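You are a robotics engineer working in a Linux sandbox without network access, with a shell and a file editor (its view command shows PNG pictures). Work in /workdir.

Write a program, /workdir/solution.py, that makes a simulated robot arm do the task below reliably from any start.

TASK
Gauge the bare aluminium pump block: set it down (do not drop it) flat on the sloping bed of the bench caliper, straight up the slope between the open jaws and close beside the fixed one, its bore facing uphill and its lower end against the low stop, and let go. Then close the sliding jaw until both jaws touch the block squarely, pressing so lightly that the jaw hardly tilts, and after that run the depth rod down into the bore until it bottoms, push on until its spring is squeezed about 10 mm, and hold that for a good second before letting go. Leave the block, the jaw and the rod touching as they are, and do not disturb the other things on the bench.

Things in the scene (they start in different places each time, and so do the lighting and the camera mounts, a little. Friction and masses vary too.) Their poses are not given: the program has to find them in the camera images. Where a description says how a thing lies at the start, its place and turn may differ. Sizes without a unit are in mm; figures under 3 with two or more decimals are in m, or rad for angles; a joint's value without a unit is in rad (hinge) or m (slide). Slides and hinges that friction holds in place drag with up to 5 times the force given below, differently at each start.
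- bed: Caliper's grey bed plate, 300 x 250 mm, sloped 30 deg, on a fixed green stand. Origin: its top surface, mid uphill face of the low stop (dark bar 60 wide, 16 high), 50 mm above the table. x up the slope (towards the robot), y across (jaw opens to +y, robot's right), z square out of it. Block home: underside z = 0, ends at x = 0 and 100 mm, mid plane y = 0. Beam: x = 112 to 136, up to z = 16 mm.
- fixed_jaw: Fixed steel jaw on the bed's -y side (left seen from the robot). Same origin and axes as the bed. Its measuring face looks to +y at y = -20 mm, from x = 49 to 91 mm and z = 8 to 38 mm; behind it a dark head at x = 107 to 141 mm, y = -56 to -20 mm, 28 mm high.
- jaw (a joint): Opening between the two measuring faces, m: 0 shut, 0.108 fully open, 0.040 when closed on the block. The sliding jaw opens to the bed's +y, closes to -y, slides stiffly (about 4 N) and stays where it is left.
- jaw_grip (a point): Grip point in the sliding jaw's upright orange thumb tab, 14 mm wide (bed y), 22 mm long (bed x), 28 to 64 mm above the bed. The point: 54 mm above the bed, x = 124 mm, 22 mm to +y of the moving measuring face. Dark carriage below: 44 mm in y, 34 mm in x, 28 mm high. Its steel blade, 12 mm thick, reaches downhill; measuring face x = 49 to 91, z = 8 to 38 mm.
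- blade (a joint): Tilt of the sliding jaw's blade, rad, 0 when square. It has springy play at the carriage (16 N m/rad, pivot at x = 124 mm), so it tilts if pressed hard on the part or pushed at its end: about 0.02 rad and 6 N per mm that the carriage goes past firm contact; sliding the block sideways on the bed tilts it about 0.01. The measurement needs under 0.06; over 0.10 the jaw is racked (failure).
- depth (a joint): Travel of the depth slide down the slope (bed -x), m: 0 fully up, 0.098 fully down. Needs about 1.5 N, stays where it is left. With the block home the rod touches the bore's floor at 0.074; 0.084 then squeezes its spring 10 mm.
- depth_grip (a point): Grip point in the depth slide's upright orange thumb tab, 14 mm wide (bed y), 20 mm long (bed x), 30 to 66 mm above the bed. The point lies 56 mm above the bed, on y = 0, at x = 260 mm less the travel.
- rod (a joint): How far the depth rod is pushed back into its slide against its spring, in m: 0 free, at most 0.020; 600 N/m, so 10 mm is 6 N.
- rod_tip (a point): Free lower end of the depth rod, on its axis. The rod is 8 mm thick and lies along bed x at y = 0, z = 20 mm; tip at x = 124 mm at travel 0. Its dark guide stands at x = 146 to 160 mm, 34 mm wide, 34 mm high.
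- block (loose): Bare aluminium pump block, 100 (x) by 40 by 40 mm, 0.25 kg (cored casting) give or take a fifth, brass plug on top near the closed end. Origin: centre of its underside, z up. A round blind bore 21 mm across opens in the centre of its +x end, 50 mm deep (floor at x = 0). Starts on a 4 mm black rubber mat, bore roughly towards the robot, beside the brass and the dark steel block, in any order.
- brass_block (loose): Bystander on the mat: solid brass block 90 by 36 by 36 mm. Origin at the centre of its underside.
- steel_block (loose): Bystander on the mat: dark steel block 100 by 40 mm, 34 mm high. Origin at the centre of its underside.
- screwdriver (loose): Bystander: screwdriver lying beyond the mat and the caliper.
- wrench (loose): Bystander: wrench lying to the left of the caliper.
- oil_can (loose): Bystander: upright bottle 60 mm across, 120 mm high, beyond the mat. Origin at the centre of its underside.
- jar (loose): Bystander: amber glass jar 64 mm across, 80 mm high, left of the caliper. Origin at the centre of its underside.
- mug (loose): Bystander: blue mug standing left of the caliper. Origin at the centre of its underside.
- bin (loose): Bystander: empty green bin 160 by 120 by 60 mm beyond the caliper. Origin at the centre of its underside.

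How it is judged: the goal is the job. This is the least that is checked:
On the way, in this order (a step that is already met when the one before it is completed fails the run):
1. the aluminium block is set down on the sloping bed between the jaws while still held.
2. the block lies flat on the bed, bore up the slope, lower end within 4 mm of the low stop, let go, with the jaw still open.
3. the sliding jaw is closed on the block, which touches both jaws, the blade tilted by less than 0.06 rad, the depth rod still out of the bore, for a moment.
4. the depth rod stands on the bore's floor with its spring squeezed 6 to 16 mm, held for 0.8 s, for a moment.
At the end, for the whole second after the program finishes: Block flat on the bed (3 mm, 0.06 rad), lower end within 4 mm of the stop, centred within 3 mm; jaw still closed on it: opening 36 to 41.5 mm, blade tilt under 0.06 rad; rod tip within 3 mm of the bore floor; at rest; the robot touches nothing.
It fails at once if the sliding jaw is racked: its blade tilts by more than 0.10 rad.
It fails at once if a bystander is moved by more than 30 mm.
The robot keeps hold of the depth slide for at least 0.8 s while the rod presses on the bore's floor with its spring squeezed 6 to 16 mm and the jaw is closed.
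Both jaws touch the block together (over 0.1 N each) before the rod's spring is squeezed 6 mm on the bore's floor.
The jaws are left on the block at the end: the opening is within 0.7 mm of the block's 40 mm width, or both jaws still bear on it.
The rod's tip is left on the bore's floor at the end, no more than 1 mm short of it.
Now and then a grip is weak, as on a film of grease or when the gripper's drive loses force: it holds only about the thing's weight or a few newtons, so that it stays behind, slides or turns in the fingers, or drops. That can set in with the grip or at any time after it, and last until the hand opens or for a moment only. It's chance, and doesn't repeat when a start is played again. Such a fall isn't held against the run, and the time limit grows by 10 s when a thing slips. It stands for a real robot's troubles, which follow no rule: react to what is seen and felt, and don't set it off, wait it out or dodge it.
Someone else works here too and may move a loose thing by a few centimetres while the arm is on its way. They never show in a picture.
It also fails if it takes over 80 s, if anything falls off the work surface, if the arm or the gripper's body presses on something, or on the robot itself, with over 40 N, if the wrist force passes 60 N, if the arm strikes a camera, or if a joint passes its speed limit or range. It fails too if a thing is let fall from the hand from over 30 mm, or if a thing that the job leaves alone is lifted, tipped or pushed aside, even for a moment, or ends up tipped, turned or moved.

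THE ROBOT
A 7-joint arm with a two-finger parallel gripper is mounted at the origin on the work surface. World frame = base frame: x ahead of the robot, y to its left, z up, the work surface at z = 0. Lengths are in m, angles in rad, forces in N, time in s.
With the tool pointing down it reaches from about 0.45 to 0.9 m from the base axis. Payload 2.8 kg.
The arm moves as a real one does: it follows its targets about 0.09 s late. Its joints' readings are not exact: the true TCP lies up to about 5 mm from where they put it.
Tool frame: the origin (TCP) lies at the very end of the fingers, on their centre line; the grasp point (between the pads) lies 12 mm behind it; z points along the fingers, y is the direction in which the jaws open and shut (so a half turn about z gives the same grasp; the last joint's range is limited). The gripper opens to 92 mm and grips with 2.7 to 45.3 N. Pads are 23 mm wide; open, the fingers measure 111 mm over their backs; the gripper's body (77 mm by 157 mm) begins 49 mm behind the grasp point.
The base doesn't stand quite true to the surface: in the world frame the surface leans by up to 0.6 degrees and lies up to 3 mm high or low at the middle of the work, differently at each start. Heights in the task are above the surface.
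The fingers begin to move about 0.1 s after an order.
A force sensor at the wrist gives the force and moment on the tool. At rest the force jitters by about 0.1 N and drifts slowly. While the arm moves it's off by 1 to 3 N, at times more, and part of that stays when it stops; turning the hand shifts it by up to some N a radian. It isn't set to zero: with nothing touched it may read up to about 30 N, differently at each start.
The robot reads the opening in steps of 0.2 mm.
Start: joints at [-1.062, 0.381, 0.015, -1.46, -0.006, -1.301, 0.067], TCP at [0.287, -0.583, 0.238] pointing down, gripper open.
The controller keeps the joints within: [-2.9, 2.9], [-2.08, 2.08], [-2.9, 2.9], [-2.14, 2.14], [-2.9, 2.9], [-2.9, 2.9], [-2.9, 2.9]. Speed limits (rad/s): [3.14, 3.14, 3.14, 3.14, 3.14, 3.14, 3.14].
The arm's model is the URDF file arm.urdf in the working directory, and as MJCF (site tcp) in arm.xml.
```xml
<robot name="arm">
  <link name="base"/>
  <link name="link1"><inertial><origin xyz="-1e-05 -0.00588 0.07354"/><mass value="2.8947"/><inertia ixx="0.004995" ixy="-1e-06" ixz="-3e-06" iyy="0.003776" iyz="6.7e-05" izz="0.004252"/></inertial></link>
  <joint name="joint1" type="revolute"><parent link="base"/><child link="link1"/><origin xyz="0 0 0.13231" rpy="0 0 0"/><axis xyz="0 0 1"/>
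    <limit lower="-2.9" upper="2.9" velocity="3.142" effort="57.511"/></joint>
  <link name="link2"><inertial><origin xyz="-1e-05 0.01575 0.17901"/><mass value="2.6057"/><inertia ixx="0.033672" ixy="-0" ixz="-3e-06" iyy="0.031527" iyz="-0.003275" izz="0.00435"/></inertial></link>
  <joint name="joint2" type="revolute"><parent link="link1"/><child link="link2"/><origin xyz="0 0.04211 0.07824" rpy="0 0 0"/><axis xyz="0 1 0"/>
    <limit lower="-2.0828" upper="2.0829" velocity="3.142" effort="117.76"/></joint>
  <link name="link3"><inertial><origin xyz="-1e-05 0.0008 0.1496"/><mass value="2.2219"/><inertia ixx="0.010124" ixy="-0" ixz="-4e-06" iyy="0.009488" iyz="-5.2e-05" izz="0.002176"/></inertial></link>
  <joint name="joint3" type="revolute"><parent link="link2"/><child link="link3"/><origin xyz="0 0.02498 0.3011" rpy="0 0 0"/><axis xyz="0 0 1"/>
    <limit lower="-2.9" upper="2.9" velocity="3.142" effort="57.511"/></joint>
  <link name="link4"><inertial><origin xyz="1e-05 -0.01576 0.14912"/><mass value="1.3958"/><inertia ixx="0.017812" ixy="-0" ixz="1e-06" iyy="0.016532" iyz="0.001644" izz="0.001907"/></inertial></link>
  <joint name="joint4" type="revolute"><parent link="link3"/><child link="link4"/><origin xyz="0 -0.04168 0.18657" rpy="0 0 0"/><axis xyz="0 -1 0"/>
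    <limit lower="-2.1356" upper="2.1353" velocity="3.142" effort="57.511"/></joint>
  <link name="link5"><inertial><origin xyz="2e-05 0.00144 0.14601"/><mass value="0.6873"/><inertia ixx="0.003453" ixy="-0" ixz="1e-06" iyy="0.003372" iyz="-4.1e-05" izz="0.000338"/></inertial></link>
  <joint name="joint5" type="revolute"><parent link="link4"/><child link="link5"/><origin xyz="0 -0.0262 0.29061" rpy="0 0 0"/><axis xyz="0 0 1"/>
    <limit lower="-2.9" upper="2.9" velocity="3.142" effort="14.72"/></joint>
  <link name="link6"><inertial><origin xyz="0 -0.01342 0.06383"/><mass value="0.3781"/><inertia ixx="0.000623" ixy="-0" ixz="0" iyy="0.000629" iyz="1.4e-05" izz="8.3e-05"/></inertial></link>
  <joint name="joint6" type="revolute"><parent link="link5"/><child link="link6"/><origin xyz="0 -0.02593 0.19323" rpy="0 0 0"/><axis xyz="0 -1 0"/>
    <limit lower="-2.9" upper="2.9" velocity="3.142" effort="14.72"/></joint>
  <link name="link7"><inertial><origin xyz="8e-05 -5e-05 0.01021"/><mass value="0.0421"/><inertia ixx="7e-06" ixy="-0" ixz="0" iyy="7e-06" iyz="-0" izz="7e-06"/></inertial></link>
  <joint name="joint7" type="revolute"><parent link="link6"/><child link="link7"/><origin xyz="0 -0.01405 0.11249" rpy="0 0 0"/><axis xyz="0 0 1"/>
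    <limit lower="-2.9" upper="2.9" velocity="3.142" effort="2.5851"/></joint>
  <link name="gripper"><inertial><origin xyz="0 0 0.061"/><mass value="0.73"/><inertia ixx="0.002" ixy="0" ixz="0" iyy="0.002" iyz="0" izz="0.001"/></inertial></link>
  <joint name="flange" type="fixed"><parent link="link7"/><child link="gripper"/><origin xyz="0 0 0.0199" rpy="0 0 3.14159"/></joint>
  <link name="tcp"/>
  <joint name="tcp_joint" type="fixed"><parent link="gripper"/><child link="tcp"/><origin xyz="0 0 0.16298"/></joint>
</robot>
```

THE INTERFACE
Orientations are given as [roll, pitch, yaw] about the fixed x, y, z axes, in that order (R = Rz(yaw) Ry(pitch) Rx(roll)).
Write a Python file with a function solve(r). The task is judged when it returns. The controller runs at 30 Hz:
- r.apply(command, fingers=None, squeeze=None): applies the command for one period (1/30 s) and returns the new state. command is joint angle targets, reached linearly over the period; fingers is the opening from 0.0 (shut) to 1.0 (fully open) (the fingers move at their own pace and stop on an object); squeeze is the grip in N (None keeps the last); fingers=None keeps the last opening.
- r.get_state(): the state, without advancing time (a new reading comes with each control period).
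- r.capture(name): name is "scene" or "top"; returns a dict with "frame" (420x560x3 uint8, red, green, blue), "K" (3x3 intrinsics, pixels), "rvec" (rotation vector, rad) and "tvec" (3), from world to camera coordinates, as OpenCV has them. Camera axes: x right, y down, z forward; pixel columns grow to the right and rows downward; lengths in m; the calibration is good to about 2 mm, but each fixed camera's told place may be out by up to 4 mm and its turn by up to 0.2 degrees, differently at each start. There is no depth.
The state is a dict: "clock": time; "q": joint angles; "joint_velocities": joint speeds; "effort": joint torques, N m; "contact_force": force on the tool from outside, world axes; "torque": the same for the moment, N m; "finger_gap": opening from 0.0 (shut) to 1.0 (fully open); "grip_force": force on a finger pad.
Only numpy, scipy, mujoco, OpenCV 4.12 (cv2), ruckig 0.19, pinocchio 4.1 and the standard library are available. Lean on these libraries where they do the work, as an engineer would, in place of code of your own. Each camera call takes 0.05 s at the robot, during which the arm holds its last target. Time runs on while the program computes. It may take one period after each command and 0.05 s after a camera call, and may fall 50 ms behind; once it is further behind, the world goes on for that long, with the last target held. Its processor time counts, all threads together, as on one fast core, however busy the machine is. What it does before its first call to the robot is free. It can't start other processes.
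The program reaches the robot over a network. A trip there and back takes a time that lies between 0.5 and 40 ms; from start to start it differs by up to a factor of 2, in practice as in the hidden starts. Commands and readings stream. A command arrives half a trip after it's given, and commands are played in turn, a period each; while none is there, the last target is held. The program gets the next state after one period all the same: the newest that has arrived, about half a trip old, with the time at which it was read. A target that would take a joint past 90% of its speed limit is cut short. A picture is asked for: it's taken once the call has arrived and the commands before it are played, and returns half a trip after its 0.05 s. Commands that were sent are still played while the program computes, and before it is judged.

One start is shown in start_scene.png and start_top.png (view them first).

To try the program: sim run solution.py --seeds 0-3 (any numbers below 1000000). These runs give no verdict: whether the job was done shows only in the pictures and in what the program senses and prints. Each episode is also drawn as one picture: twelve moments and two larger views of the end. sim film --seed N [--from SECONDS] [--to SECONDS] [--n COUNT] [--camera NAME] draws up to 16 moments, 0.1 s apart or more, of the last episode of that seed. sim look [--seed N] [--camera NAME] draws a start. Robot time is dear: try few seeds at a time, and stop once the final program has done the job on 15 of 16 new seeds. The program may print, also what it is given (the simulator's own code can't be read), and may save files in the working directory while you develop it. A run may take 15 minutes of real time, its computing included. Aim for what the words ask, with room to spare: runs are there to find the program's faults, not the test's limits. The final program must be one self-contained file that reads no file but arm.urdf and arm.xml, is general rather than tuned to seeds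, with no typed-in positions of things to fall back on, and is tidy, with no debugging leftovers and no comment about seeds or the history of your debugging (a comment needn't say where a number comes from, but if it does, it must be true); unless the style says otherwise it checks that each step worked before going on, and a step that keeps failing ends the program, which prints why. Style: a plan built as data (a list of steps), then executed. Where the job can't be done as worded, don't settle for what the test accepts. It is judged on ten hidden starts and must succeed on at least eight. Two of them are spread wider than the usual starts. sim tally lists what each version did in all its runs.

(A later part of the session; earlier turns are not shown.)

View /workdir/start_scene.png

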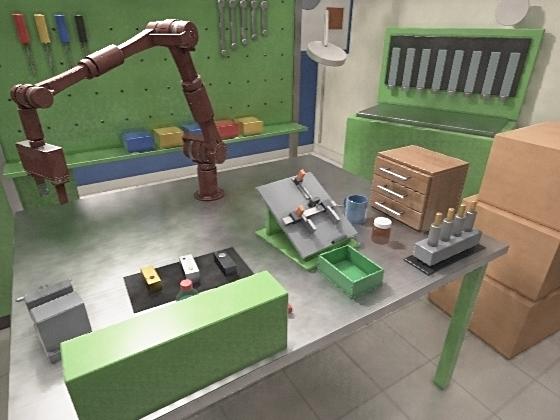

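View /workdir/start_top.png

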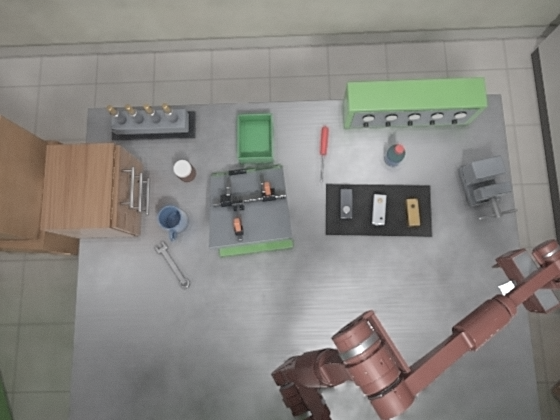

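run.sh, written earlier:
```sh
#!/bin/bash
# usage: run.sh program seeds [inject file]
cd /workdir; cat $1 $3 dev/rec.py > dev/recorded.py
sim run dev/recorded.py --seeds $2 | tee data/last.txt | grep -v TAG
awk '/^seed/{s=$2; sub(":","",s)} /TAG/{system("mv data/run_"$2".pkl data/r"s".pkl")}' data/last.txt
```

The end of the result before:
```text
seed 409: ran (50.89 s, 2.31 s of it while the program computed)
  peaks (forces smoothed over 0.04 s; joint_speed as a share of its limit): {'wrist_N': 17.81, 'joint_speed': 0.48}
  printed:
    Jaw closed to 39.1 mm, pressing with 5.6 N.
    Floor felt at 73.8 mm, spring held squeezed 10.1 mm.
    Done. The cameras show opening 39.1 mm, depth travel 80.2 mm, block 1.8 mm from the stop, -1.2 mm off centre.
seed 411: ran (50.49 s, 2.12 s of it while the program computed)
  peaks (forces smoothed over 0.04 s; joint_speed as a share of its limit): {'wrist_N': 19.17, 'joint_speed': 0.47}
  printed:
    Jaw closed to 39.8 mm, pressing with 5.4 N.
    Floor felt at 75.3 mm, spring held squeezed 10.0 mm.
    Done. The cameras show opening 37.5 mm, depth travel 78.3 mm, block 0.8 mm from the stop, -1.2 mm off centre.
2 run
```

```bash
cd /workdir && sim run solution.py --seeds 500-507 2>&1
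```

```text
seed 500: ran (50.38 s, 1.81 s of it while the program computed)
  peaks (forces smoothed over 0.04 s; joint_speed as a share of its limit): {'wrist_N': 19.26, 'joint_speed': 0.46}
  printed:
    Jaw closed to 38.6 mm, pressing with 6.0 N.
    Floor felt at 72.8 mm, spring held squeezed 10.0 mm.
    Done. The cameras show opening 39.5 mm, depth travel 82.4 mm, block 0.4 mm from the stop, 0.8 mm off centre.
seed 501: ran (51.29 s, 1.77 s of it while the program computed)
  peaks (forces smoothed over 0.04 s; joint_speed as a share of its limit): {'wrist_N': 16.86, 'joint_speed': 0.46}
  printed:
    Jaw closed to 38.9 mm, pressing with 5.9 N.
    Floor felt at 79.6 mm, spring held squeezed 10.1 mm.
    Done. The cameras show opening 39.2 mm, depth travel 83.9 mm, block 0.9 mm from the stop, 1.2 mm off centre.
seed 502: ran (62.21 s, 2.3 s of it while the program computed)
  peaks (forces smoothed over 0.04 s; joint_speed as a share of its limit): {'wrist_N': 10.64, 'joint_speed': 0.47}
  printed:
    seat_block: the bed was not felt
    Jaw closed to 40.1 mm, pressing with 5.8 N.
    Floor felt at 70.3 mm, spring held squeezed 10.0 mm.
    Done. The cameras show opening 39.5 mm, depth travel 81.7 mm, block 2.6 mm from the stop, 1.6 mm off centre.
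seed 503: ran (51.16 s, 1.98 s of it while the program computed)
  peaks (forces smoothed over 0.04 s; joint_speed as a share of its limit): {'wrist_N': 19.1, 'joint_speed': 0.47}
  printed:
    Jaw closed to 39.2 mm, pressing with 5.8 N.
    Floor felt at 74.9 mm, spring held squeezed 10.0 mm.
    Done. The cameras show opening 40.2 mm, depth travel 81.2 mm, block 0.6 mm from the stop, 1.0 mm off centre.
seed 504: ran (50.16 s, 1.93 s of it while the program computed)
  peaks (forces smoothed over 0.04 s; joint_speed as a share of its limit): {'wrist_N': 18.19, 'joint_speed': 0.47}
  printed:
    Jaw closed to 39.5 mm, pressing with 5.5 N.
    Floor felt at 71.4 mm, spring held squeezed 10.0 mm.
    Done. The cameras show opening 39.9 mm, depth travel 80.1 mm, block 2.0 mm from the stop, -0.8 mm off centre.
seed 505: ran (51.08 s, 2.2 s of it while the program computed)
  peaks (forces smoothed over 0.04 s; joint_speed as a share of its limit): {'wrist_N': 12.95, 'joint_speed': 0.48}
  printed:
    Jaw closed to 38.9 mm, pressing with 5.5 N.
    Floor felt at 73.8 mm, spring held squeezed 10.1 mm.
    Done. The cameras show opening 39.2 mm, depth travel 85.2 mm, block 3.2 mm from the stop, 1.9 mm off centre.
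seed 506: ran (50.35 s, 2.14 s of it while the program computed)
  peaks (forces smoothed over 0.04 s; joint_speed as a share of its limit): {'wrist_N': 17.97, 'joint_speed': 0.47}
  printed:
    Jaw closed to 38.9 mm, pressing with 5.6 N.
    Floor felt at 74.7 mm, spring held squeezed 10.1 mm.
    Done. The cameras show opening 39.4 mm, depth travel 78.1 mm, block -0.0 mm from the stop, 0.4 mm off centre.
seed 507: ran (64.58 s, 2.83 s of it while the program computed)
  peaks (forces smoothed over 0.04 s; joint_speed as a share of its limit): {'wrist_N': 10.49, 'joint_speed': 0.43}
  printed:
    check_block: the block is not seen lying against the stop beside the fixed jaw
    check_block: the block is not seen lying against the stop beside the fixed jaw
    check_block: the block is not seen lying against the stop beside the fixed jaw
    check_block: the block is not seen lying against the stop beside the fixed jaw
    Stopping: check_block failed 4 times.
seed 500 drawn, picture: /workdir/pics/film_158_500.png
seed 501 drawn, picture: /workdir/pics/film_158_501.png
seed 502 drawn, picture: /workdir/pics/film_158_502.png
seed 503 drawn, picture: /workdir/pics/film_158_503.png
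seed 504 drawn, picture: /workdir/pics/film_158_504.png
seed 505 drawn, picture: /workdir/pics/film_158_505.png
seed 506 drawn, picture: /workdir/pics/film_158_506.png
seed 507 drawn, picture: /workdir/pics/film_158_507.png
8 run
```

View /workdir/pics/film_158_507.png

View /workdir/pics/film_158_502.png

```bash
cd /workdir && sed -n 330,612p solution.py; cat dev/run.sh; sim tally | tail -20
```

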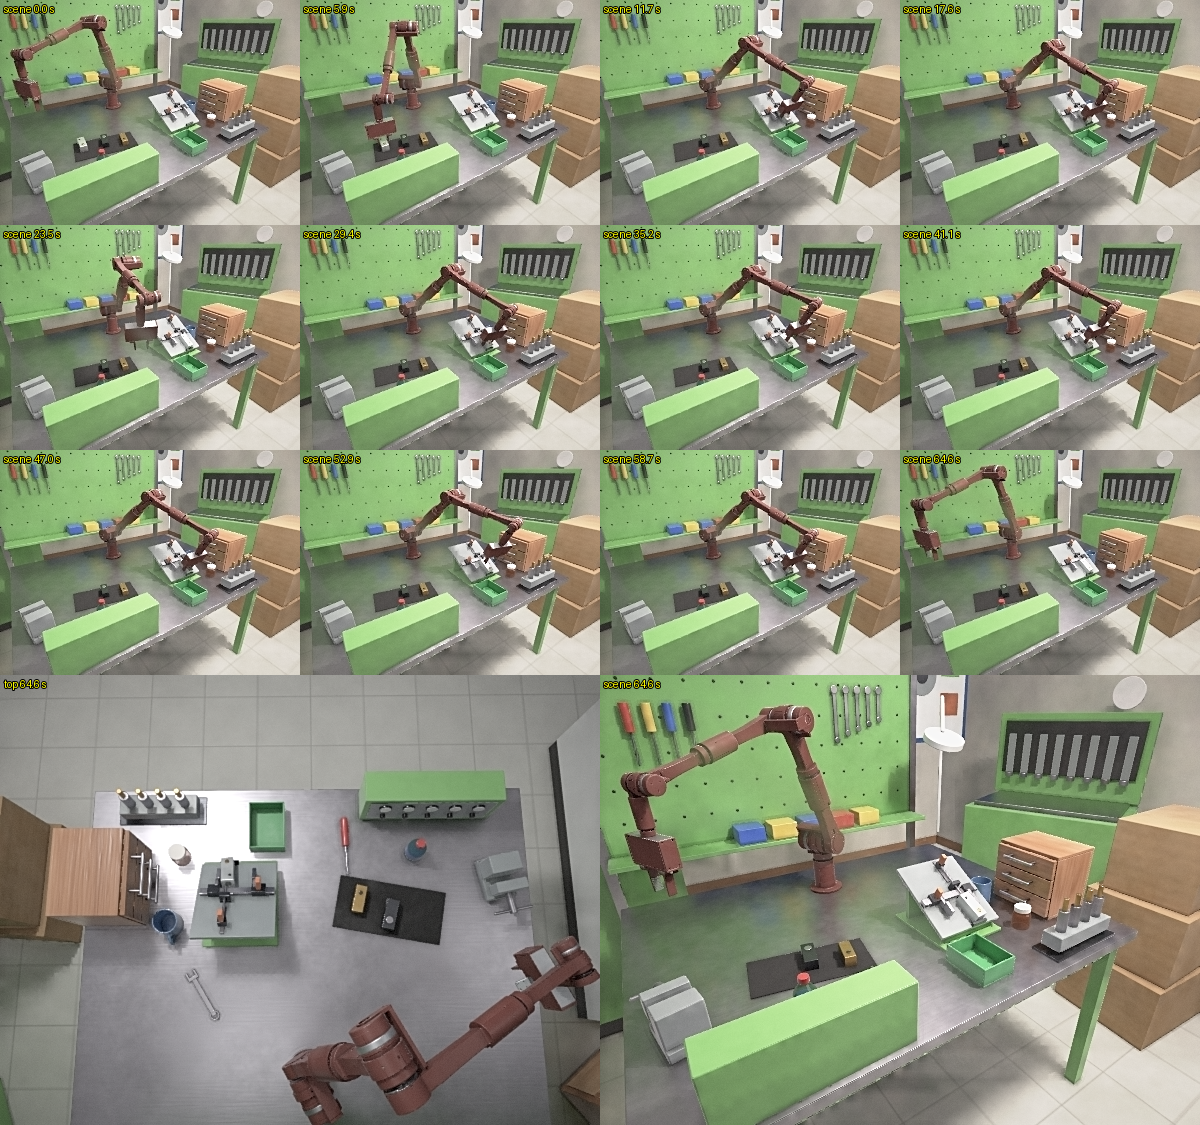

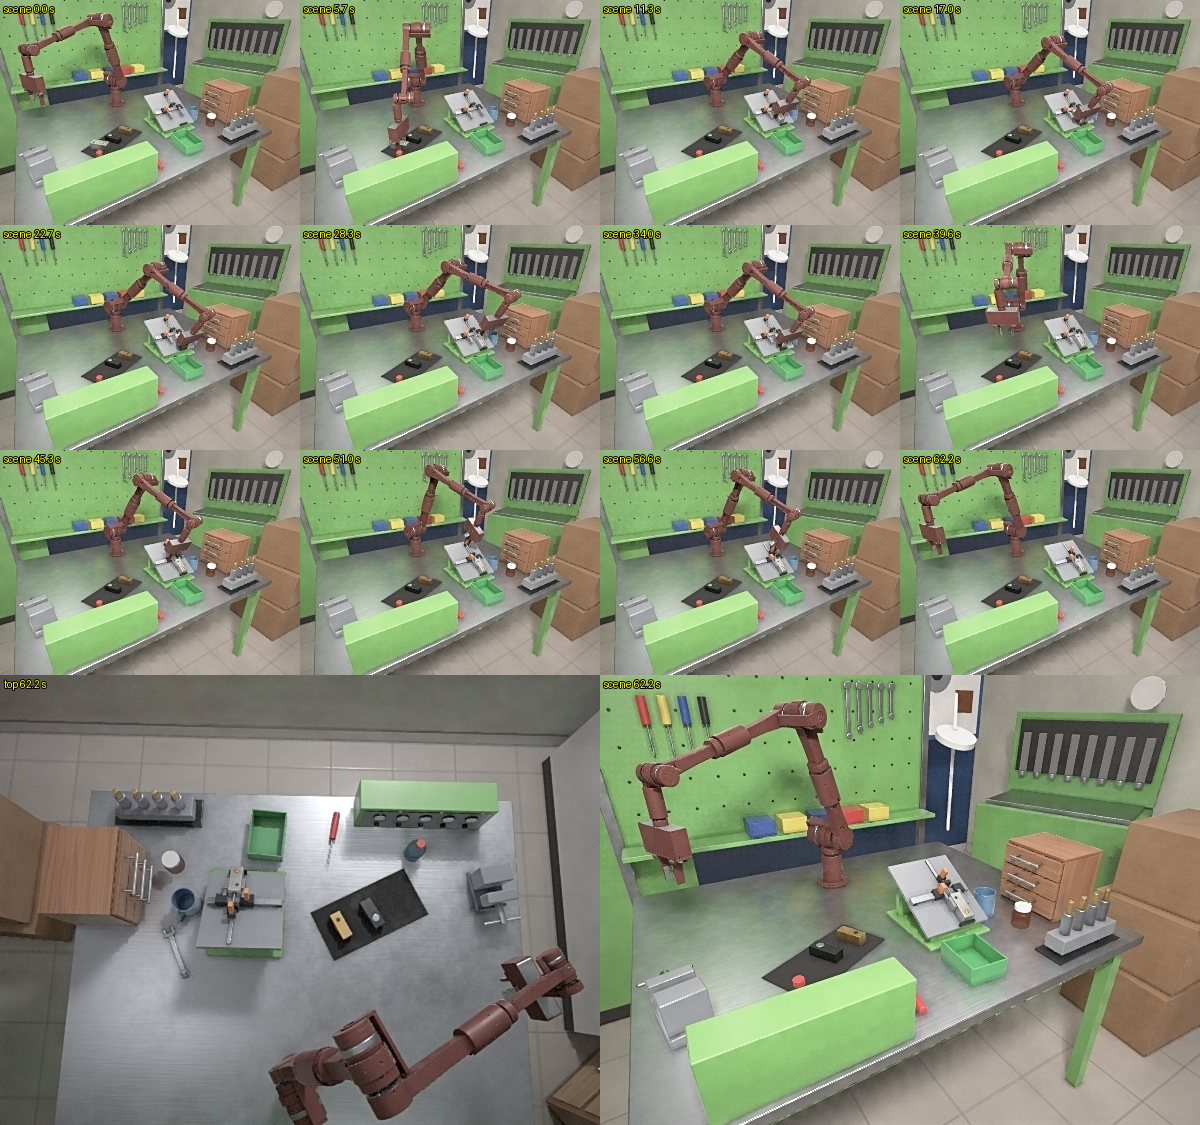

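```text


FACE_POINTS = [*itertools.product((-12, 0, 12), (-11, 0, 11)),
               *itertools.product((24, 32, 40), (-11, -4)),
               *itertools.product((-42, -19), (-12, 12)), (41, 9)]
PLUG_POINTS = list(itertools.product((-34, -30, -26), (-4, 0, 4)))
PORT_POINTS = list(itertools.product((28, 30, 32), (7, 9, 11)))


def block_likeness(view, plane, places):
    """Per (x, y, yaw): about 3 if an even face with the brass plug and dark port shows there."""
    x, y, yaw = places.T[:, :, None]

    def colours(points):
        u, v = np.transpose(points) * MM
        grid = np.broadcast_arrays(x + u * np.cos(yaw) - v * np.sin(yaw),
                                   y + u * np.sin(yaw) + v * np.cos(yaw), BLOCK_WIDTH + MM)
        return view.sample(view.image, transform(plane, np.dstack(grid))) + 1

    def yellow(rgb):
        return (rgb[..., 0] - rgb[..., 2]) / rgb.mean(2)

    face, plug, port = colours(FACE_POINTS), colours(PLUG_POINTS), colours(PORT_POINTS)
    level = np.median(face.mean(2), axis=1)
    glare = np.interp(level, (230, 245), (1, 3))    # an overexposed face washes the marks out
    return np.min([glare * (yellow(plug).mean(1) - np.quantile(yellow(face), 0.9, axis=1)) / 0.035,
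                   glare * (face.mean(2).min(1) - port.mean(2).min(1)) / (0.1 * level + 2),
                   0.25 * level / (face.std(1).max(1) + 1)], axis=0)


def fit_block(views, plane, guess):
    """Refine the block's (x, y, yaw) on a plane."""
    return fit(views, lambda x, y, yaw: block_model(plane @ pose(x, y, yaw=yaw)), guess,
               (1.5 * MM, 1.5 * MM, 0.03), (0.02, 0.02, 0.3))[0]


# reach: how far in x, y and yaw the block may be from a spot; ways: the half turns to try;
# clear_views: how many of the (top, scene) views are sure to show its whole outline.
Search = namedtuple("Search", "reach ways clear_views least_likeness")
ON_MAT = Search((6 * MM, 4 * MM, 0.1), (0, np.pi), 1, 1.7)
ON_BENCH = Search((20 * MM, 20 * MM, 0.3), (0, np.pi), 1, 2.0)
ON_BED = Search((8 * MM, 28 * MM, 0.5), (0,), 2, 1.0)


def locate_block(views, plane, spots, search):
    """(x, y, yaw) on the plane of the block if it lies plug up near one of the spots, else None."""
    def likeness(places):
        return np.max([block_likeness(view, plane, places) for view in views], axis=0)

    xs, ys, turns = (np.arange(-r, r + step / 2, step)
                     for r, step in zip(search.reach, (2 * MM, 2 * MM, 0.05)))
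    offsets = np.array(list(itertools.product(xs, ys, np.add.outer(search.ways, turns).ravel())))
    for spot in spots:
        scores = likeness(spot + offsets)
        place = fit_block(views[:search.clear_views], plane, spot + offsets[scores.argmax()])
        # Chance patterns may resemble the marks, but seldom once the block's outline is fitted.
        if (scores.max() + likeness(place[None])[0]) / 2 > search.least_likeness:
            return place
    return None


def locate_between_jaws(views, bed):
    return locate_block(views, bed, [(55 * MM, 24 * MM, 0)], ON_BED)


def newcomers(before, now):
    """Where the picture has changed, leaving out black mat that has been uncovered."""
    difference = abs(cv2.GaussianBlur(now.image - before.image, (0, 0), 0.7)).max(2)
    return np.minimum(difference, 20) * (now.image.mean(2) > before.image.mean(2) / 2)


def block_changed(before, now, block):
    """Has it grown darker inside the block's outline, or brighter round it, between two views?"""
    outline = cv2.convexHull(now.project(block_model(block)[0][1]).round().astype(np.int32))
    inside = cv2.fillConvexPoly(np.zeros(now.image.shape[:2], np.uint8), outline, 1)
    rim = cv2.dilate(inside, np.ones((11, 11))) > inside
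    old, new = before.image.min(2), now.image.min(2)
    return (np.mean(new[rim] > old[rim] + 30) > 0.015
            or np.mean((new < 0.55 * old)[inside > 0]) > 0.14)


# ---------------------------------------------------------------- the arm

def profile(distances, speed, acceleration):
    """Smooth rest-to-rest progress, 0 to 1 per period, for axes that move together."""
    distances = np.maximum(np.abs(distances), 1e-4)
    request, path = ruckig.InputParameter(1), ruckig.Trajectory(1)
    request.current_position, request.target_position = [0.0], [1.0]
    request.max_velocity = [np.min(speed / distances)]
    request.max_acceleration = [np.min(acceleration / distances)]
    request.max_jerk = [8 * request.max_acceleration[0]]
    ruckig.Ruckig(1).calculate(request, path)
    times = np.linspace(0, path.duration, int(path.duration / DT) + 2)[1:]
    return np.array([path.at_time(t)[0][0] for t in times])


class Arm:
    """Moves and feels. The arm yields under load, so target and measured pose are kept apart."""

    def __init__(self, robot):
        self.model = mujoco.MjModel.from_xml_path("arm.xml")
        self.data = mujoco.MjData(self.model)
        self.robot = robot
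        self.states = [robot.get_state()]
        self.home = self.q = np.array(self.states[0]["q"])
        self.target = self.forward(self.q)
        self.fingers, self.squeeze = FULL_GAP, GRIP
        self.held = None        # width of the thing that should be between the fingers

    def forward(self, q):
        self.data.qpos[:] = q
        mujoco.mj_kinematics(self.model, self.data)
        site, frame = self.data.site("tcp"), np.eye(4)
        frame[:3, :3], frame[:3, 3] = site.xmat.reshape(3, 3), site.xpos
        return frame

    def inverse(self, goal, q):
        """Joints near q for a tool pose. The third joint is kept, so the elbow stays up."""
        q, jacobian = q.copy(), np.zeros((6, 7))
        for _ in range(60):
            now = self.forward(q)
            turn = Rotation.from_matrix(goal[:3, :3] @ now[:3, :3].T).as_rotvec()
            error = np.r_[goal[:3, 3] - now[:3, 3], turn]
            if abs(error).max() < 1e-5:
                q[6] = (q[6] + np.pi) % (2 * np.pi) - np.pi
                require(all(abs(q) < JOINT_RANGE), "a pose is beyond a joint's range")
                return q
            mujoco.mj_comPos(self.model, self.data)
            mujoco.mj_jacSite(self.model, self.data, jacobian[:3], jacobian[3:],
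                              self.model.site("tcp").id)
            jacobian[:, 2] = 0
            step = np.linalg.lstsq(jacobian, error, rcond=1e-4)[0]
            q += step * min(1, 0.3 / abs(step).max())
        raise Fault("a pose is out of reach")

    @property
    def pose(self):
        return self.forward(self.states[-1]["q"])

    @property
    def at_home(self):
        return np.allclose(self.q, self.home)

    @property
    def gap(self):
        return self.states[-1]["finger_gap"] * FULL_GAP

    def mean(self, key, periods):
        return np.mean([state[key] for state in self.states[-periods:]], axis=0)

    def force(self, periods=3):
        return self.mean("contact_force", periods)

    def side_force(self, periods=2):
        """Force across the fingers, from the wrist moment, which is the less noisy reading."""
        return np.cross(self.mean("torque", periods), self.target[:3, 2]) / WRIST_LEVER

    def send(self, q):
        """Command one period. Faults if the grip is lost or a large force is building up."""
        self.q, self.target = q, self.forward(q)
        self.states.append(self.robot.apply(q, self.fingers / FULL_GAP, self.squeeze))
        if self.held and abs(self.gap - self.held) > 3 * MM:
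            self.held, self.fingers = None, self.gap
            raise Fault("the grip was lost")
        rest, before, now = (self.states[i]["contact_force"] for i in (0, -2, -1))
        require(np.linalg.norm(now - rest) < max(CRASH_FORCE, np.linalg.norm(before - rest)),
                "the hand ran into something")

    def wait(self, seconds):
        for _ in range(round(seconds / DT)):
            self.send(self.q)

    def track(self, goal):
        """Step to a nearby pose, taking extra periods if a joint would be too fast."""
        q = self.inverse(goal, self.q)
        for between in np.linspace(self.q, q, int(abs(q - self.q).max() / (2.0 * DT)) + 2)[1:]:
            self.send(between)

    def swing(self, q):
        """Move in joint space."""
        start = self.q
        for share in profile(q - start, 1.3, 3.0):
            self.send(start + share * (q - start))

    def move(self, *goals, speed=0.35, overlap=0.2):
        """Move in straight legs through the goals; legs overlap (s), which rounds the corners."""
        start, legs, first, end = self.target, [], 0, 0
        for a, b in zip((start, *goals), goals):
            offset = b[:3, 3] - a[:3, 3]
            turn = Rotation.from_matrix(b[:3, :3] @ a[:3, :3].T)
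            shares = profile([np.linalg.norm(offset), turn.magnitude()],
                             np.array([speed, 1.5]), np.array([1.0, 4.0]))
            first = end - min(round(overlap / DT), (end - first) // 2, len(shares) // 2)
            end = first + len(shares)
            legs.append((np.arange(first, end), shares, offset, turn))
        for period in range(end):
            goal = start.copy()
            for periods, shares, offset, turn in legs:
                share = np.interp(period, periods, shares, left=0)
                goal[:3, 3] += share * offset
                goal[:3, :3] = (turn ** share).as_matrix() @ goal[:3, :3]
            self.track(goal)

    def creep(self, direction, speed, reach, until):
        """Advance steadily until the condition holds; False if it never does within reach."""
        for _ in range(round(reach / (speed * DT))):
            if until():
                return True
            self.track(shifted(self.target, direction * speed * DT))
        return until()

    def touch(self, direction, speed, reach, force, sense=None):
        """Creep until a force opposes the motion; False if none does within reach."""
        sense = sense or self.force
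        self.wait(0.25)
        free = sense(4)
        return self.creep(direction, speed, reach, lambda: (free - sense()) @ direction > force)

    def relax(self, direction, clearance=0.0):
        """Stop pressing: bring the target back to where the hand is, less the clearance."""
        lead = (self.target[:3, 3] - self.pose[:3, 3]) @ direction
        self.move(shifted(self.target, -(lead + clearance) * direction), speed=0.05)

    def ease_fingers(self, gap, speed):
        periods = int(abs(gap - self.gap) / (speed * DT)) + 2
        for opening in np.linspace(self.gap, gap, periods):
            self.fingers = opening
            self.send(self.q)

    def grip_is_firm(self, periods=2):
        return self.mean("grip_force", periods) > GRIP / 2

    def grasp(self, width):
        """Close on a thing of the given width; a grip that is felt to be weak is taken again."""
        for _ in range(TRIES):
            self.ease_fingers(width - 4 * MM, speed=0.08)
            self.fingers = 0.0
            self.wait(0.35)
            gap = self.gap
            if abs(gap - width) < 2.5 * MM and self.grip_is_firm():
                self.held = width
                return
            self.release(width + 12 * MM)
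            require(gap > width / 2, "the fingers closed on nothing")
        raise Fault(f"no firm grip: the fingers closed to {gap / MM:.1f} mm")

    def release(self, gap, speed=0.05):
        self.held, self.squeeze = None, GRIP
        self.ease_fingers(min(max(gap, self.gap + 6 * MM), FULL_GAP), speed)
        self.wait(0.25)


# ---------------------------------------------------------------- the job

class Job:
    """What is known about the bench so far."""

    def __init__(self, robot):
        self.robot, self.arm = robot, Arm(robot)
        self.shifts = {"top": np.zeros(2), "scene": np.zeros(2)}
        self.first_views = None         # (top, scene) of the untouched bench
        self.block_view = None          # scene view from when the block was last located
        self.bed_seen = None            # the bed's pose according to the cameras
        self.bed = None                 # the same according to the arm, corrected by touch
        self.opening = self.travel = None
        self.block = None               # where the block lies, or was taken from
        self.block_stayed = False       # found in the same place twice running
        self.block_on_bed = False
        self.grip = None                # the tool's pose in the held block's frame
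        self.finger_room = 13 * MM      # between each open finger and the block

    def look(self, *cameras):
        return [View(self.robot.capture(name), self.shifts[name]) for name in cameras]

    def hand_on_bed(self):
        return place_in(self.bed, self.arm.pose)

    def holding(self, z):
        """The tool's pose with the block z above its resting place."""
        return self.block @ pose(z=z) @ self.grip

    def landing(self):
        """(x, y) on the bed with room round the block, and for the fingers between the jaws."""
#!/bin/bash
# usage: run.sh program seeds [inject file]
cd /workdir; cat $1 $3 dev/rec.py > dev/recorded.py
sim run dev/recorded.py --seeds $2 | tee data/last.txt | grep -v TAG
awk '/^seed/{s=$2; sub(":","",s)} /TAG/{system("mv data/run_"$2".pkl data/r"s".pkl")}' data/last.txt
versions 1-3: 29 runs
version 4, dev/recorded.py: 6 runs, on seeds 7-12; peak wrist force 19 N, highest fall 0 mm, largest shift of a thing to be left alone 0 mm
version 5, dev/recorded.py: 3 runs, on seeds 13-15; peak wrist force 20 N, highest fall 106 mm, largest shift of a thing to be left alone 88 mm
version 6, dev/recorded.py: 2 runs, on seeds 13,15; peak wrist force 3 N, highest fall 116 mm, largest shift of a thing to be left alone 0 mm
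version 7, dev/recorded.py: 6 runs, on seeds 13,15-17,19-20; peak wrist force 20 N, highest fall 51 mm, largest shift of a thing to be left alone 0 mm
version 8, dev/recorded.py: 4 runs, on seeds 3,5,13,15; peak wrist force 19 N, highest fall 60 mm, largest shift of a thing to be left alone 0 mm
version 9, solution.py: 8 runs, on seeds 100-107; peak wrist force 19 N, highest fall 0 mm, largest shift of a thing to be left alone 0 mm
version 10, dev/grab.py: 52 runs, on seeds 200-249,409,411; peak wrist force 0 N, highest fall 0 mm, largest shift of a thing to be left alone 0 mm
version 11, solution.py: 16 runs, on seeds 300-315; peak wrist force 19 N, highest fall 6 mm, largest shift of a thing to be left alone 0 mm
version 12, dev/recorded.py: 2 runs, on seeds 308,310; peak wrist force 13 N, highest fall 0 mm, largest shift of a thing to be left alone 0 mm
version 13, dev/recorded.py: 4 runs, on seeds 0-2,308; peak wrist force 19 N, highest fall 0 mm, largest shift of a thing to be left alone 0 mm
version 14, solution.py: 16 runs, on seeds 400-415; peak wrist force 20 N, highest fall 0 mm, largest shift of a thing to be left alone 0 mm
version 15, solution.py as it stands: 10 runs, on seeds 409,411,500-507; peak wrist force 19 N, highest fall 0 mm, largest shift of a thing to be left alone 0 mm
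```

```bash
cd /workdir && cat dev/rec.py; cat dev/ck3.py; ls dev data | head -150
```

```text

# ---- dev recorder
import pickle as _pk
class _Rec:
    def __init__(s,r): s.r=r; s.log=[]; s.caps=[]; s.marks=[]
    def apply(s,q,fingers=None,squeeze=None):
        if '_inject' in globals(): fingers,squeeze=_inject(s,fingers,squeeze)
        st=s.r.apply(q,fingers,squeeze); s.log.append((np.array(q),fingers,squeeze,st)); return st
    def get_state(s): return s.r.get_state()
    def capture(s,n):
        c=s.r.capture(n); s.caps.append((n,s.r.get_state(),c)); return c
_solve=solve; _print=print
def solve(r):
    global print
    R=_Rec(r)
    def print(*a):
        t=r.get_state()['clock']; R.marks.append((t,' '.join(map(str,a)))); _print('%5.1f'%t,*a)
    np.set_printoptions(precision=4,suppress=True,linewidth=170)
    try: _solve(R)
    finally:
        tag='%.5f'%[c for n,_,c in R.caps if n=='top'][0]['tvec'][0]
        _print('TAG',tag); _pk.dump((R.log,R.caps,R.marks),open('/workdir/data/run_%s.pkl'%tag,'wb'))
from chk import *
np.set_printoptions(precision=1,suppress=True,linewidth=200); cv2.setNumThreads(1); MM=1e-3
for s in (0,1,2,3,5,6,7,8,9,10,11,12,13,14,15,16,17,19,20,308,310):
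    j,log,caps,marks=get(s); i=[k for k,c in enumerate(caps) if c[0]=='top' and c[1]['clock']>20][-2:][0]
    V=[S.View(c,j.shifts[n]) for n,_,c in caps[i:i+2]]; E=[S.View(c,j.shifts[n]) for n,_,c in caps[2:4]]; p=S.locate_between_jaws(V,j.bed); H=j.bed@S.pose(.05)
    print(s,None if p is None else p/MM,S.fit_block(V,j.bed,(.05,0,0))/MM,S.block_changed(j.first_views[1],V[1],H),'empty',S.locate_between_jaws(E,j.bed),S.block_changed(j.first_views[1],E[1],H))
    j.robot.capture=lambda n:caps[-2+(n=='scene')][2]; j.arm.swing=lambda q:None; S.print=lambda m:print('     ',m)
    try: S.check_result(j)
    except S.Fault as e: print('      FAULT',e)
data:
cal.pkl
fits.pkl
last.txt
r0.pkl
r1.pkl
r10.pkl
r11.pkl
r12.pkl
r13.pkl
r14.pkl
r15.pkl
r16.pkl
r17.pkl
r19.pkl
r2.pkl
r20.pkl
r3.pkl
r308.pkl
r310.pkl
r5.pkl
r6.pkl
r7.pkl
r8.pkl
r9.pkl
s0.pkl
s1.pkl
s10.pkl
s102.pkl
s11.pkl
s12.pkl
s13.pkl
s14.pkl
s15.pkl
s16.pkl
s17.pkl
s18.pkl
s19.pkl
s2.pkl
s20.pkl
s200.pkl
s201.pkl
s202.pkl
s203.pkl
s204.pkl
s205.pkl
s206.pkl
s207.pkl
s208.pkl
s209.pkl
s21.pkl
s210.pkl
s211.pkl
s212.pkl
s213.pkl
s214.pkl
s215.pkl
s216.pkl
s217.pkl
s218.pkl
s219.pkl
s22.pkl
s220.pkl
s221.pkl
s222.pkl
s223.pkl
s224.pkl
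s225.pkl
s226.pkl
s227.pkl
s228.pkl
s229.pkl
s23.pkl
s230.pkl
s231.pkl
s232.pkl
s233.pkl
s234.pkl
s235.pkl
s236.pkl
s237.pkl
s238.pkl
s239.pkl
s240.pkl
s241.pkl
s242.pkl
s243.pkl
s244.pkl
s245.pkl
s246.pkl
s247.pkl
s248.pkl
s249.pkl
s3.pkl
s4.pkl
s409.pkl
s411.pkl
s5.pkl
s6.pkl
s7.pkl
s8.pkl
s9.pkl
tags.txt
w.txt

dev:
blk.py
cal.py
caps.py
chk.py
ck2.py
ck3.py
conv.py
conv2.py
ed.py
fp.py
grab.py
inj.py
inj2.py
inj3.py
last.py
loc.py
mv.py
off.py
one.py
plot.py
probe.py
rec.py
recorded.py
rn.py
run.sh
sl.py
sol_v13.py
tabs.py
view.py
vis.py
wide.py
```

```bash
cd /workdir && cat dev/chk.py; sed 's/^TRIES = 4/TRIES = 4/; s/if faults\[name\] == TRIES:/if faults[name] == 1:/' solution.py > dev/once.py; dev/run.sh dev/once.py 507 | grep -v drawn
```

```text
import sys,pickle; sys.path[:0]=['/workdir']
import solution as S, numpy as np, cv2
def get(s):
    log,caps,marks=pickle.load(open('/workdir/data/r%s.pkl'%s,'rb'))
    class R:
        def get_state(s): return log[0][3]
        def capture(s,n): return [c for m,_,c in caps if m==n][0]
    S.print=lambda *a:None
    j=S.Job(R()); S.find_caliper(j); return j,log,caps,marks
if __name__=='__main__':
  rows=[]
  for s in sys.argv[1:]:
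    j,log,caps,marks=get(s); row=[]
    for n,st,c in caps[-3:]:
        v=S.View(c,j.shifts[n]); u=v.project(S.transform(j.bed,(.08,.01,.02))).round()
        im=cv2.resize(cv2.getRectSubPix(c['frame'],(61,61),tuple(u)),None,fx=8,fy=8,interpolation=cv2.INTER_CUBIC)
        for p in v.project(S.block_model(j.bed@S.pose(.05))[0][1]): cv2.circle(im,tuple(((p-u+30.5)*8).astype(int)),2,(255,0,0),-1)
        row.append(im)
    rows.append(np.vstack(row))
  cv2.imwrite('/workdir/pics/z.png',np.hstack(rows)[...,::-1])
seed 507: ran (26.08 s, 1.57 s of it while the program computed)
  peaks (forces smoothed over 0.04 s; joint_speed as a share of its limit): {'wrist_N': 7.35, 'joint_speed': 0.43}
  printed:
     24.8 check_block: the block is not seen lying against the stop beside the fixed jaw
     24.8 Stopping: check_block failed 4 times.
1 run
```

```bash
cd /workdir && cat > dev/ck4.py <<'E'
from chk import *
np.set_printoptions(precision=1,suppress=True,linewidth=200); cv2.setNumThreads(1); MM=1e-3
j,log,caps,marks=get(507)
V=[S.View(c,j.shifts[n]) for n,_,c in caps[-2:]]
print(j.shifts,j.bed[:3,3]/MM,j.opening,j.travel)
p=S.locate_between_jaws(V,j.bed); print(None if p is None else p/MM, S.fit_block(V,j.bed,(.05,0,0))/MM)
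for v in V: print(S.fit_block([v],j.bed,(.05,0,0))/MM)
cal=S.caliper_model(j.bed,j.opening,j.travel)
q=S.fit(V,lambda x,y,w:cal+S.block_model(j.bed@S.pose(x,y,yaw=w)),(.05,0,0),(1.5e-3,1.5e-3,.03),(.02,.02,.3))[0]; print(q/MM)
rows=[]
for v in V:
    u=v.project(S.transform(j.bed,(.08,.01,.02))).round(); row=[]
    for pl in (p,(.05,0,0)):
        im=cv2.resize(cv2.getRectSubPix(v.image.astype(np.uint8),(61,61),tuple(u)),None,fx=8,fy=8,interpolation=cv2.INTER_CUBIC)
        if pl is not None:
          for _,b in S.block_model(j.bed@S.pose(*pl[:2],yaw=pl[2])):
            for f in S.FACES: cv2.polylines(im,[((v.project(b[f])-u+30.5)*8).astype(np.int32)],True,(255,0,0),1)
        row.append(im)
    rows.append(np.hstack(row))
cv2.imwrite('/workdir/pics/z.png',np.vstack(rows)[...,::-1])
E
PYTHONPATH=dev python dev/ck4.py
```

View /workdir/pics/z.png

```text
Traceback (most recent call last):
  File "/workdir/dev/ck4.py", line 1, in <module>
    from chk import *
  File "/workdir/dev/chk.py", line 2, in <module>
    import solution as S, numpy as np, cv2
  File "/workdir/solution.py", line 11, in <module>
    import cv2
ModuleNotFoundError: No module named 'cv2'
```

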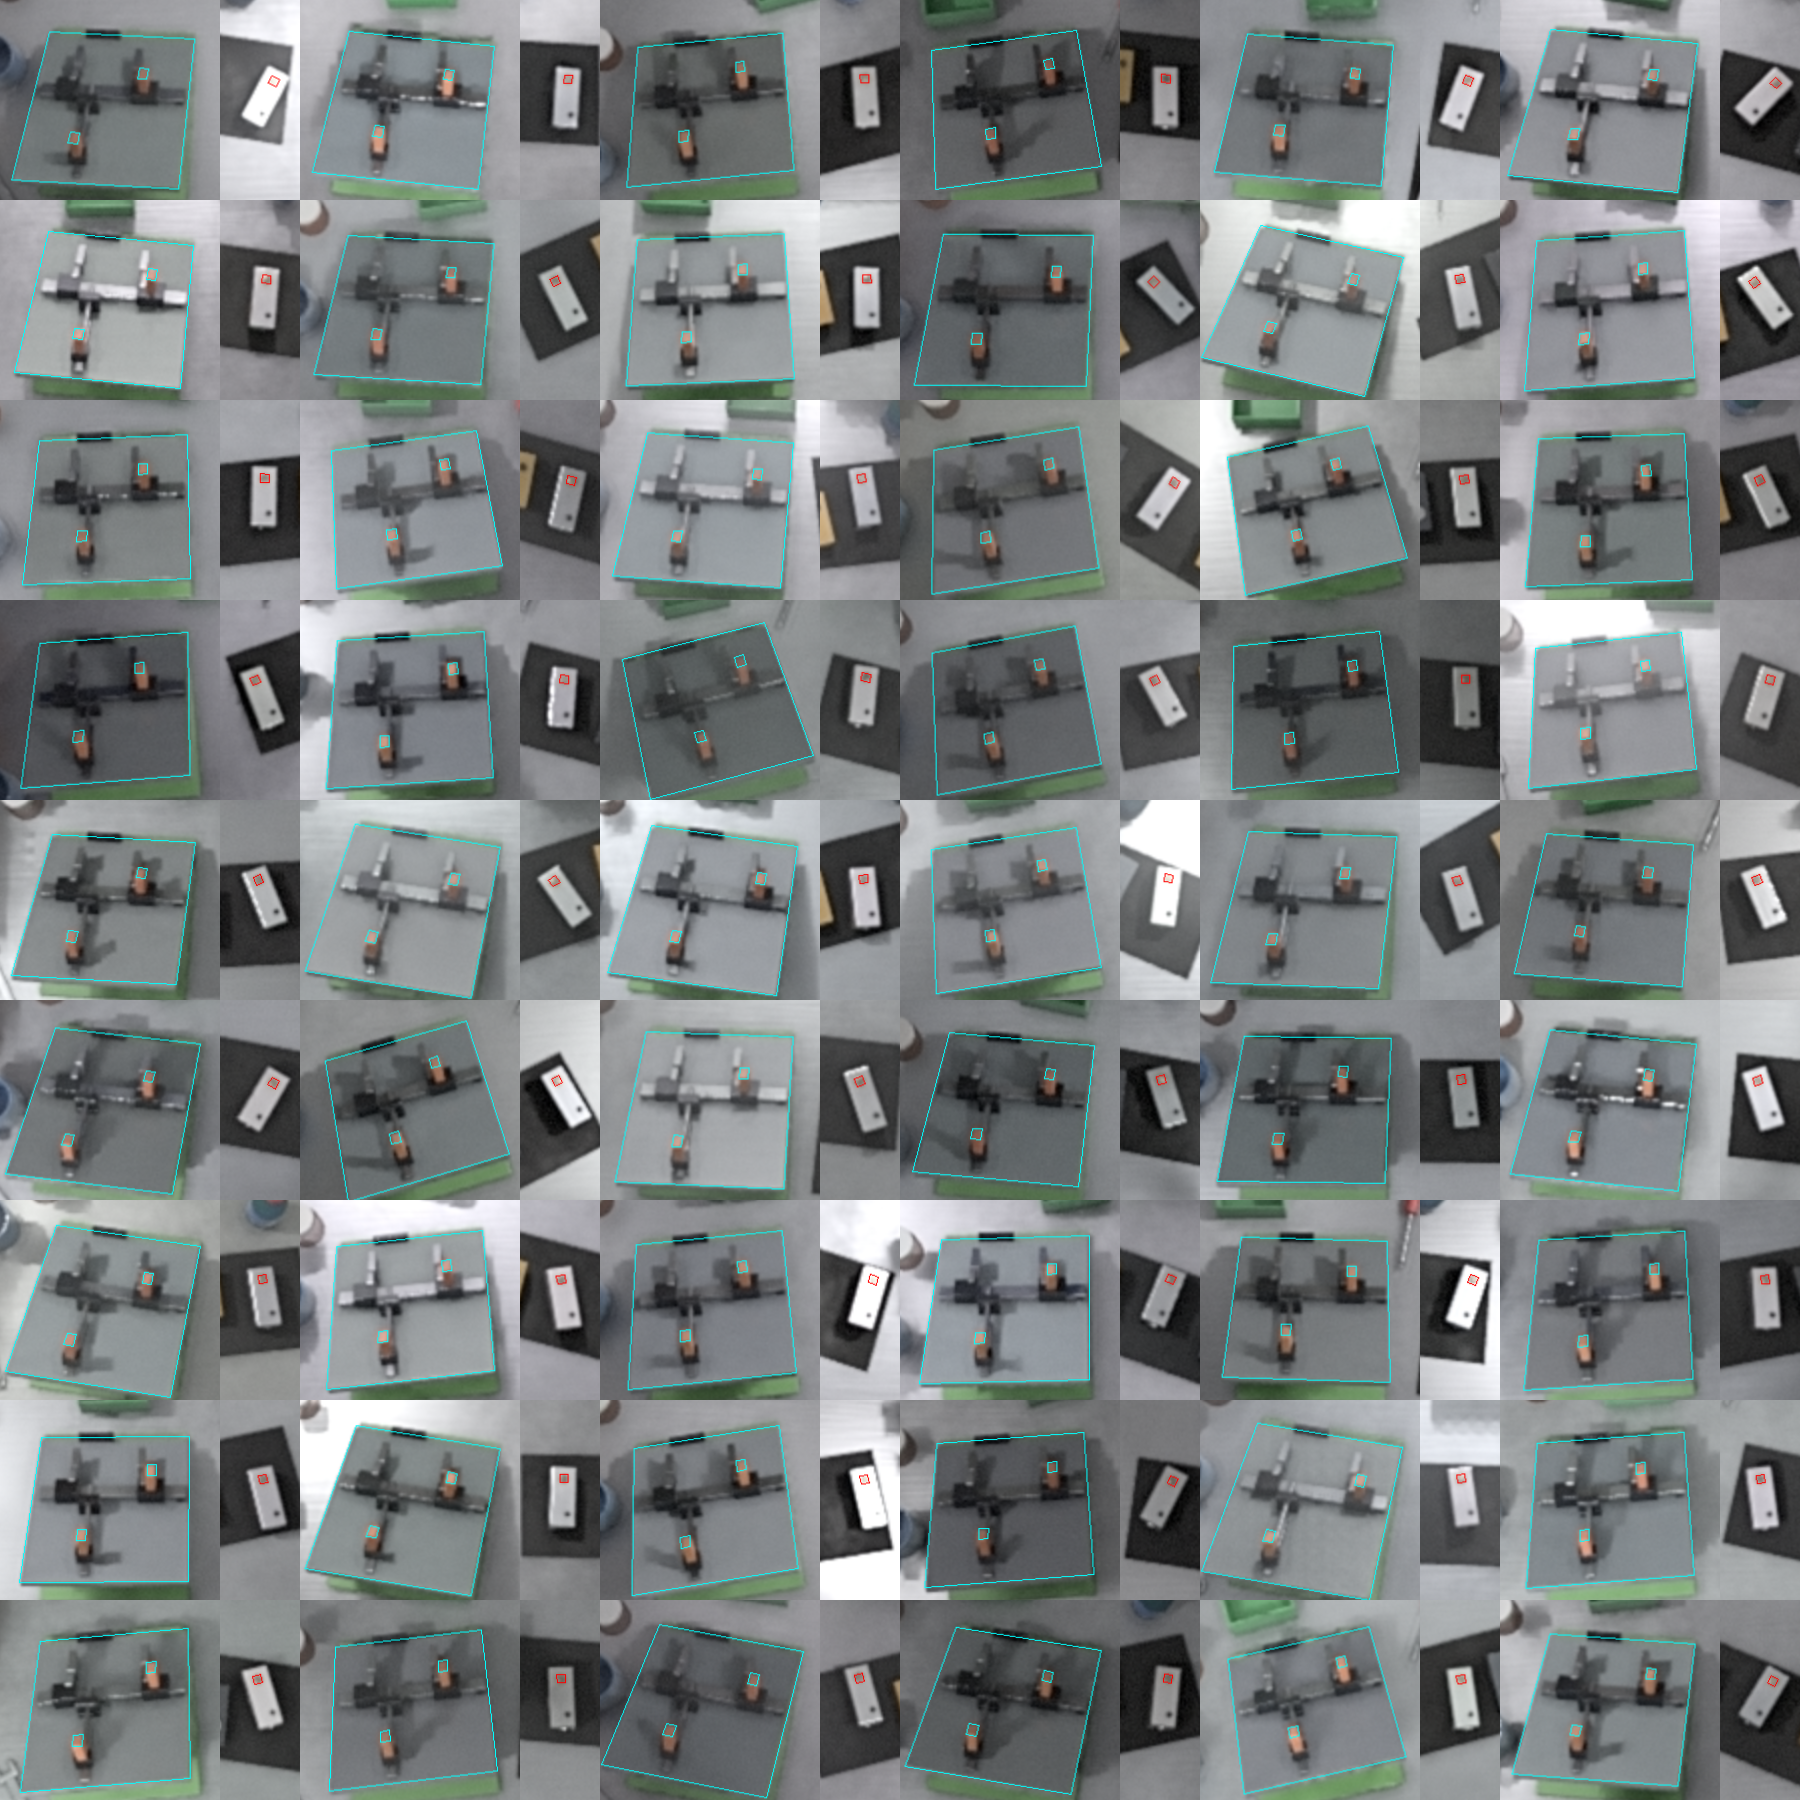

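```bash
cd /workdir && python dev/ck4.py
```

View /workdir/pics/z.png

```text
{'top': array([ 0.7, -0.7]), 'scene': array([ 0.2, -0.3])} [659.2 263.6  49.3] 0.099605685641501 0.012142458015408227
[  56.4    3.8 -113.1] [  56.4    3.8 -109.8]
[55.3 -2.2  2.4]
[ 48.8   5.8 -92.8]
[  54.5    4.8 -107.1]
```

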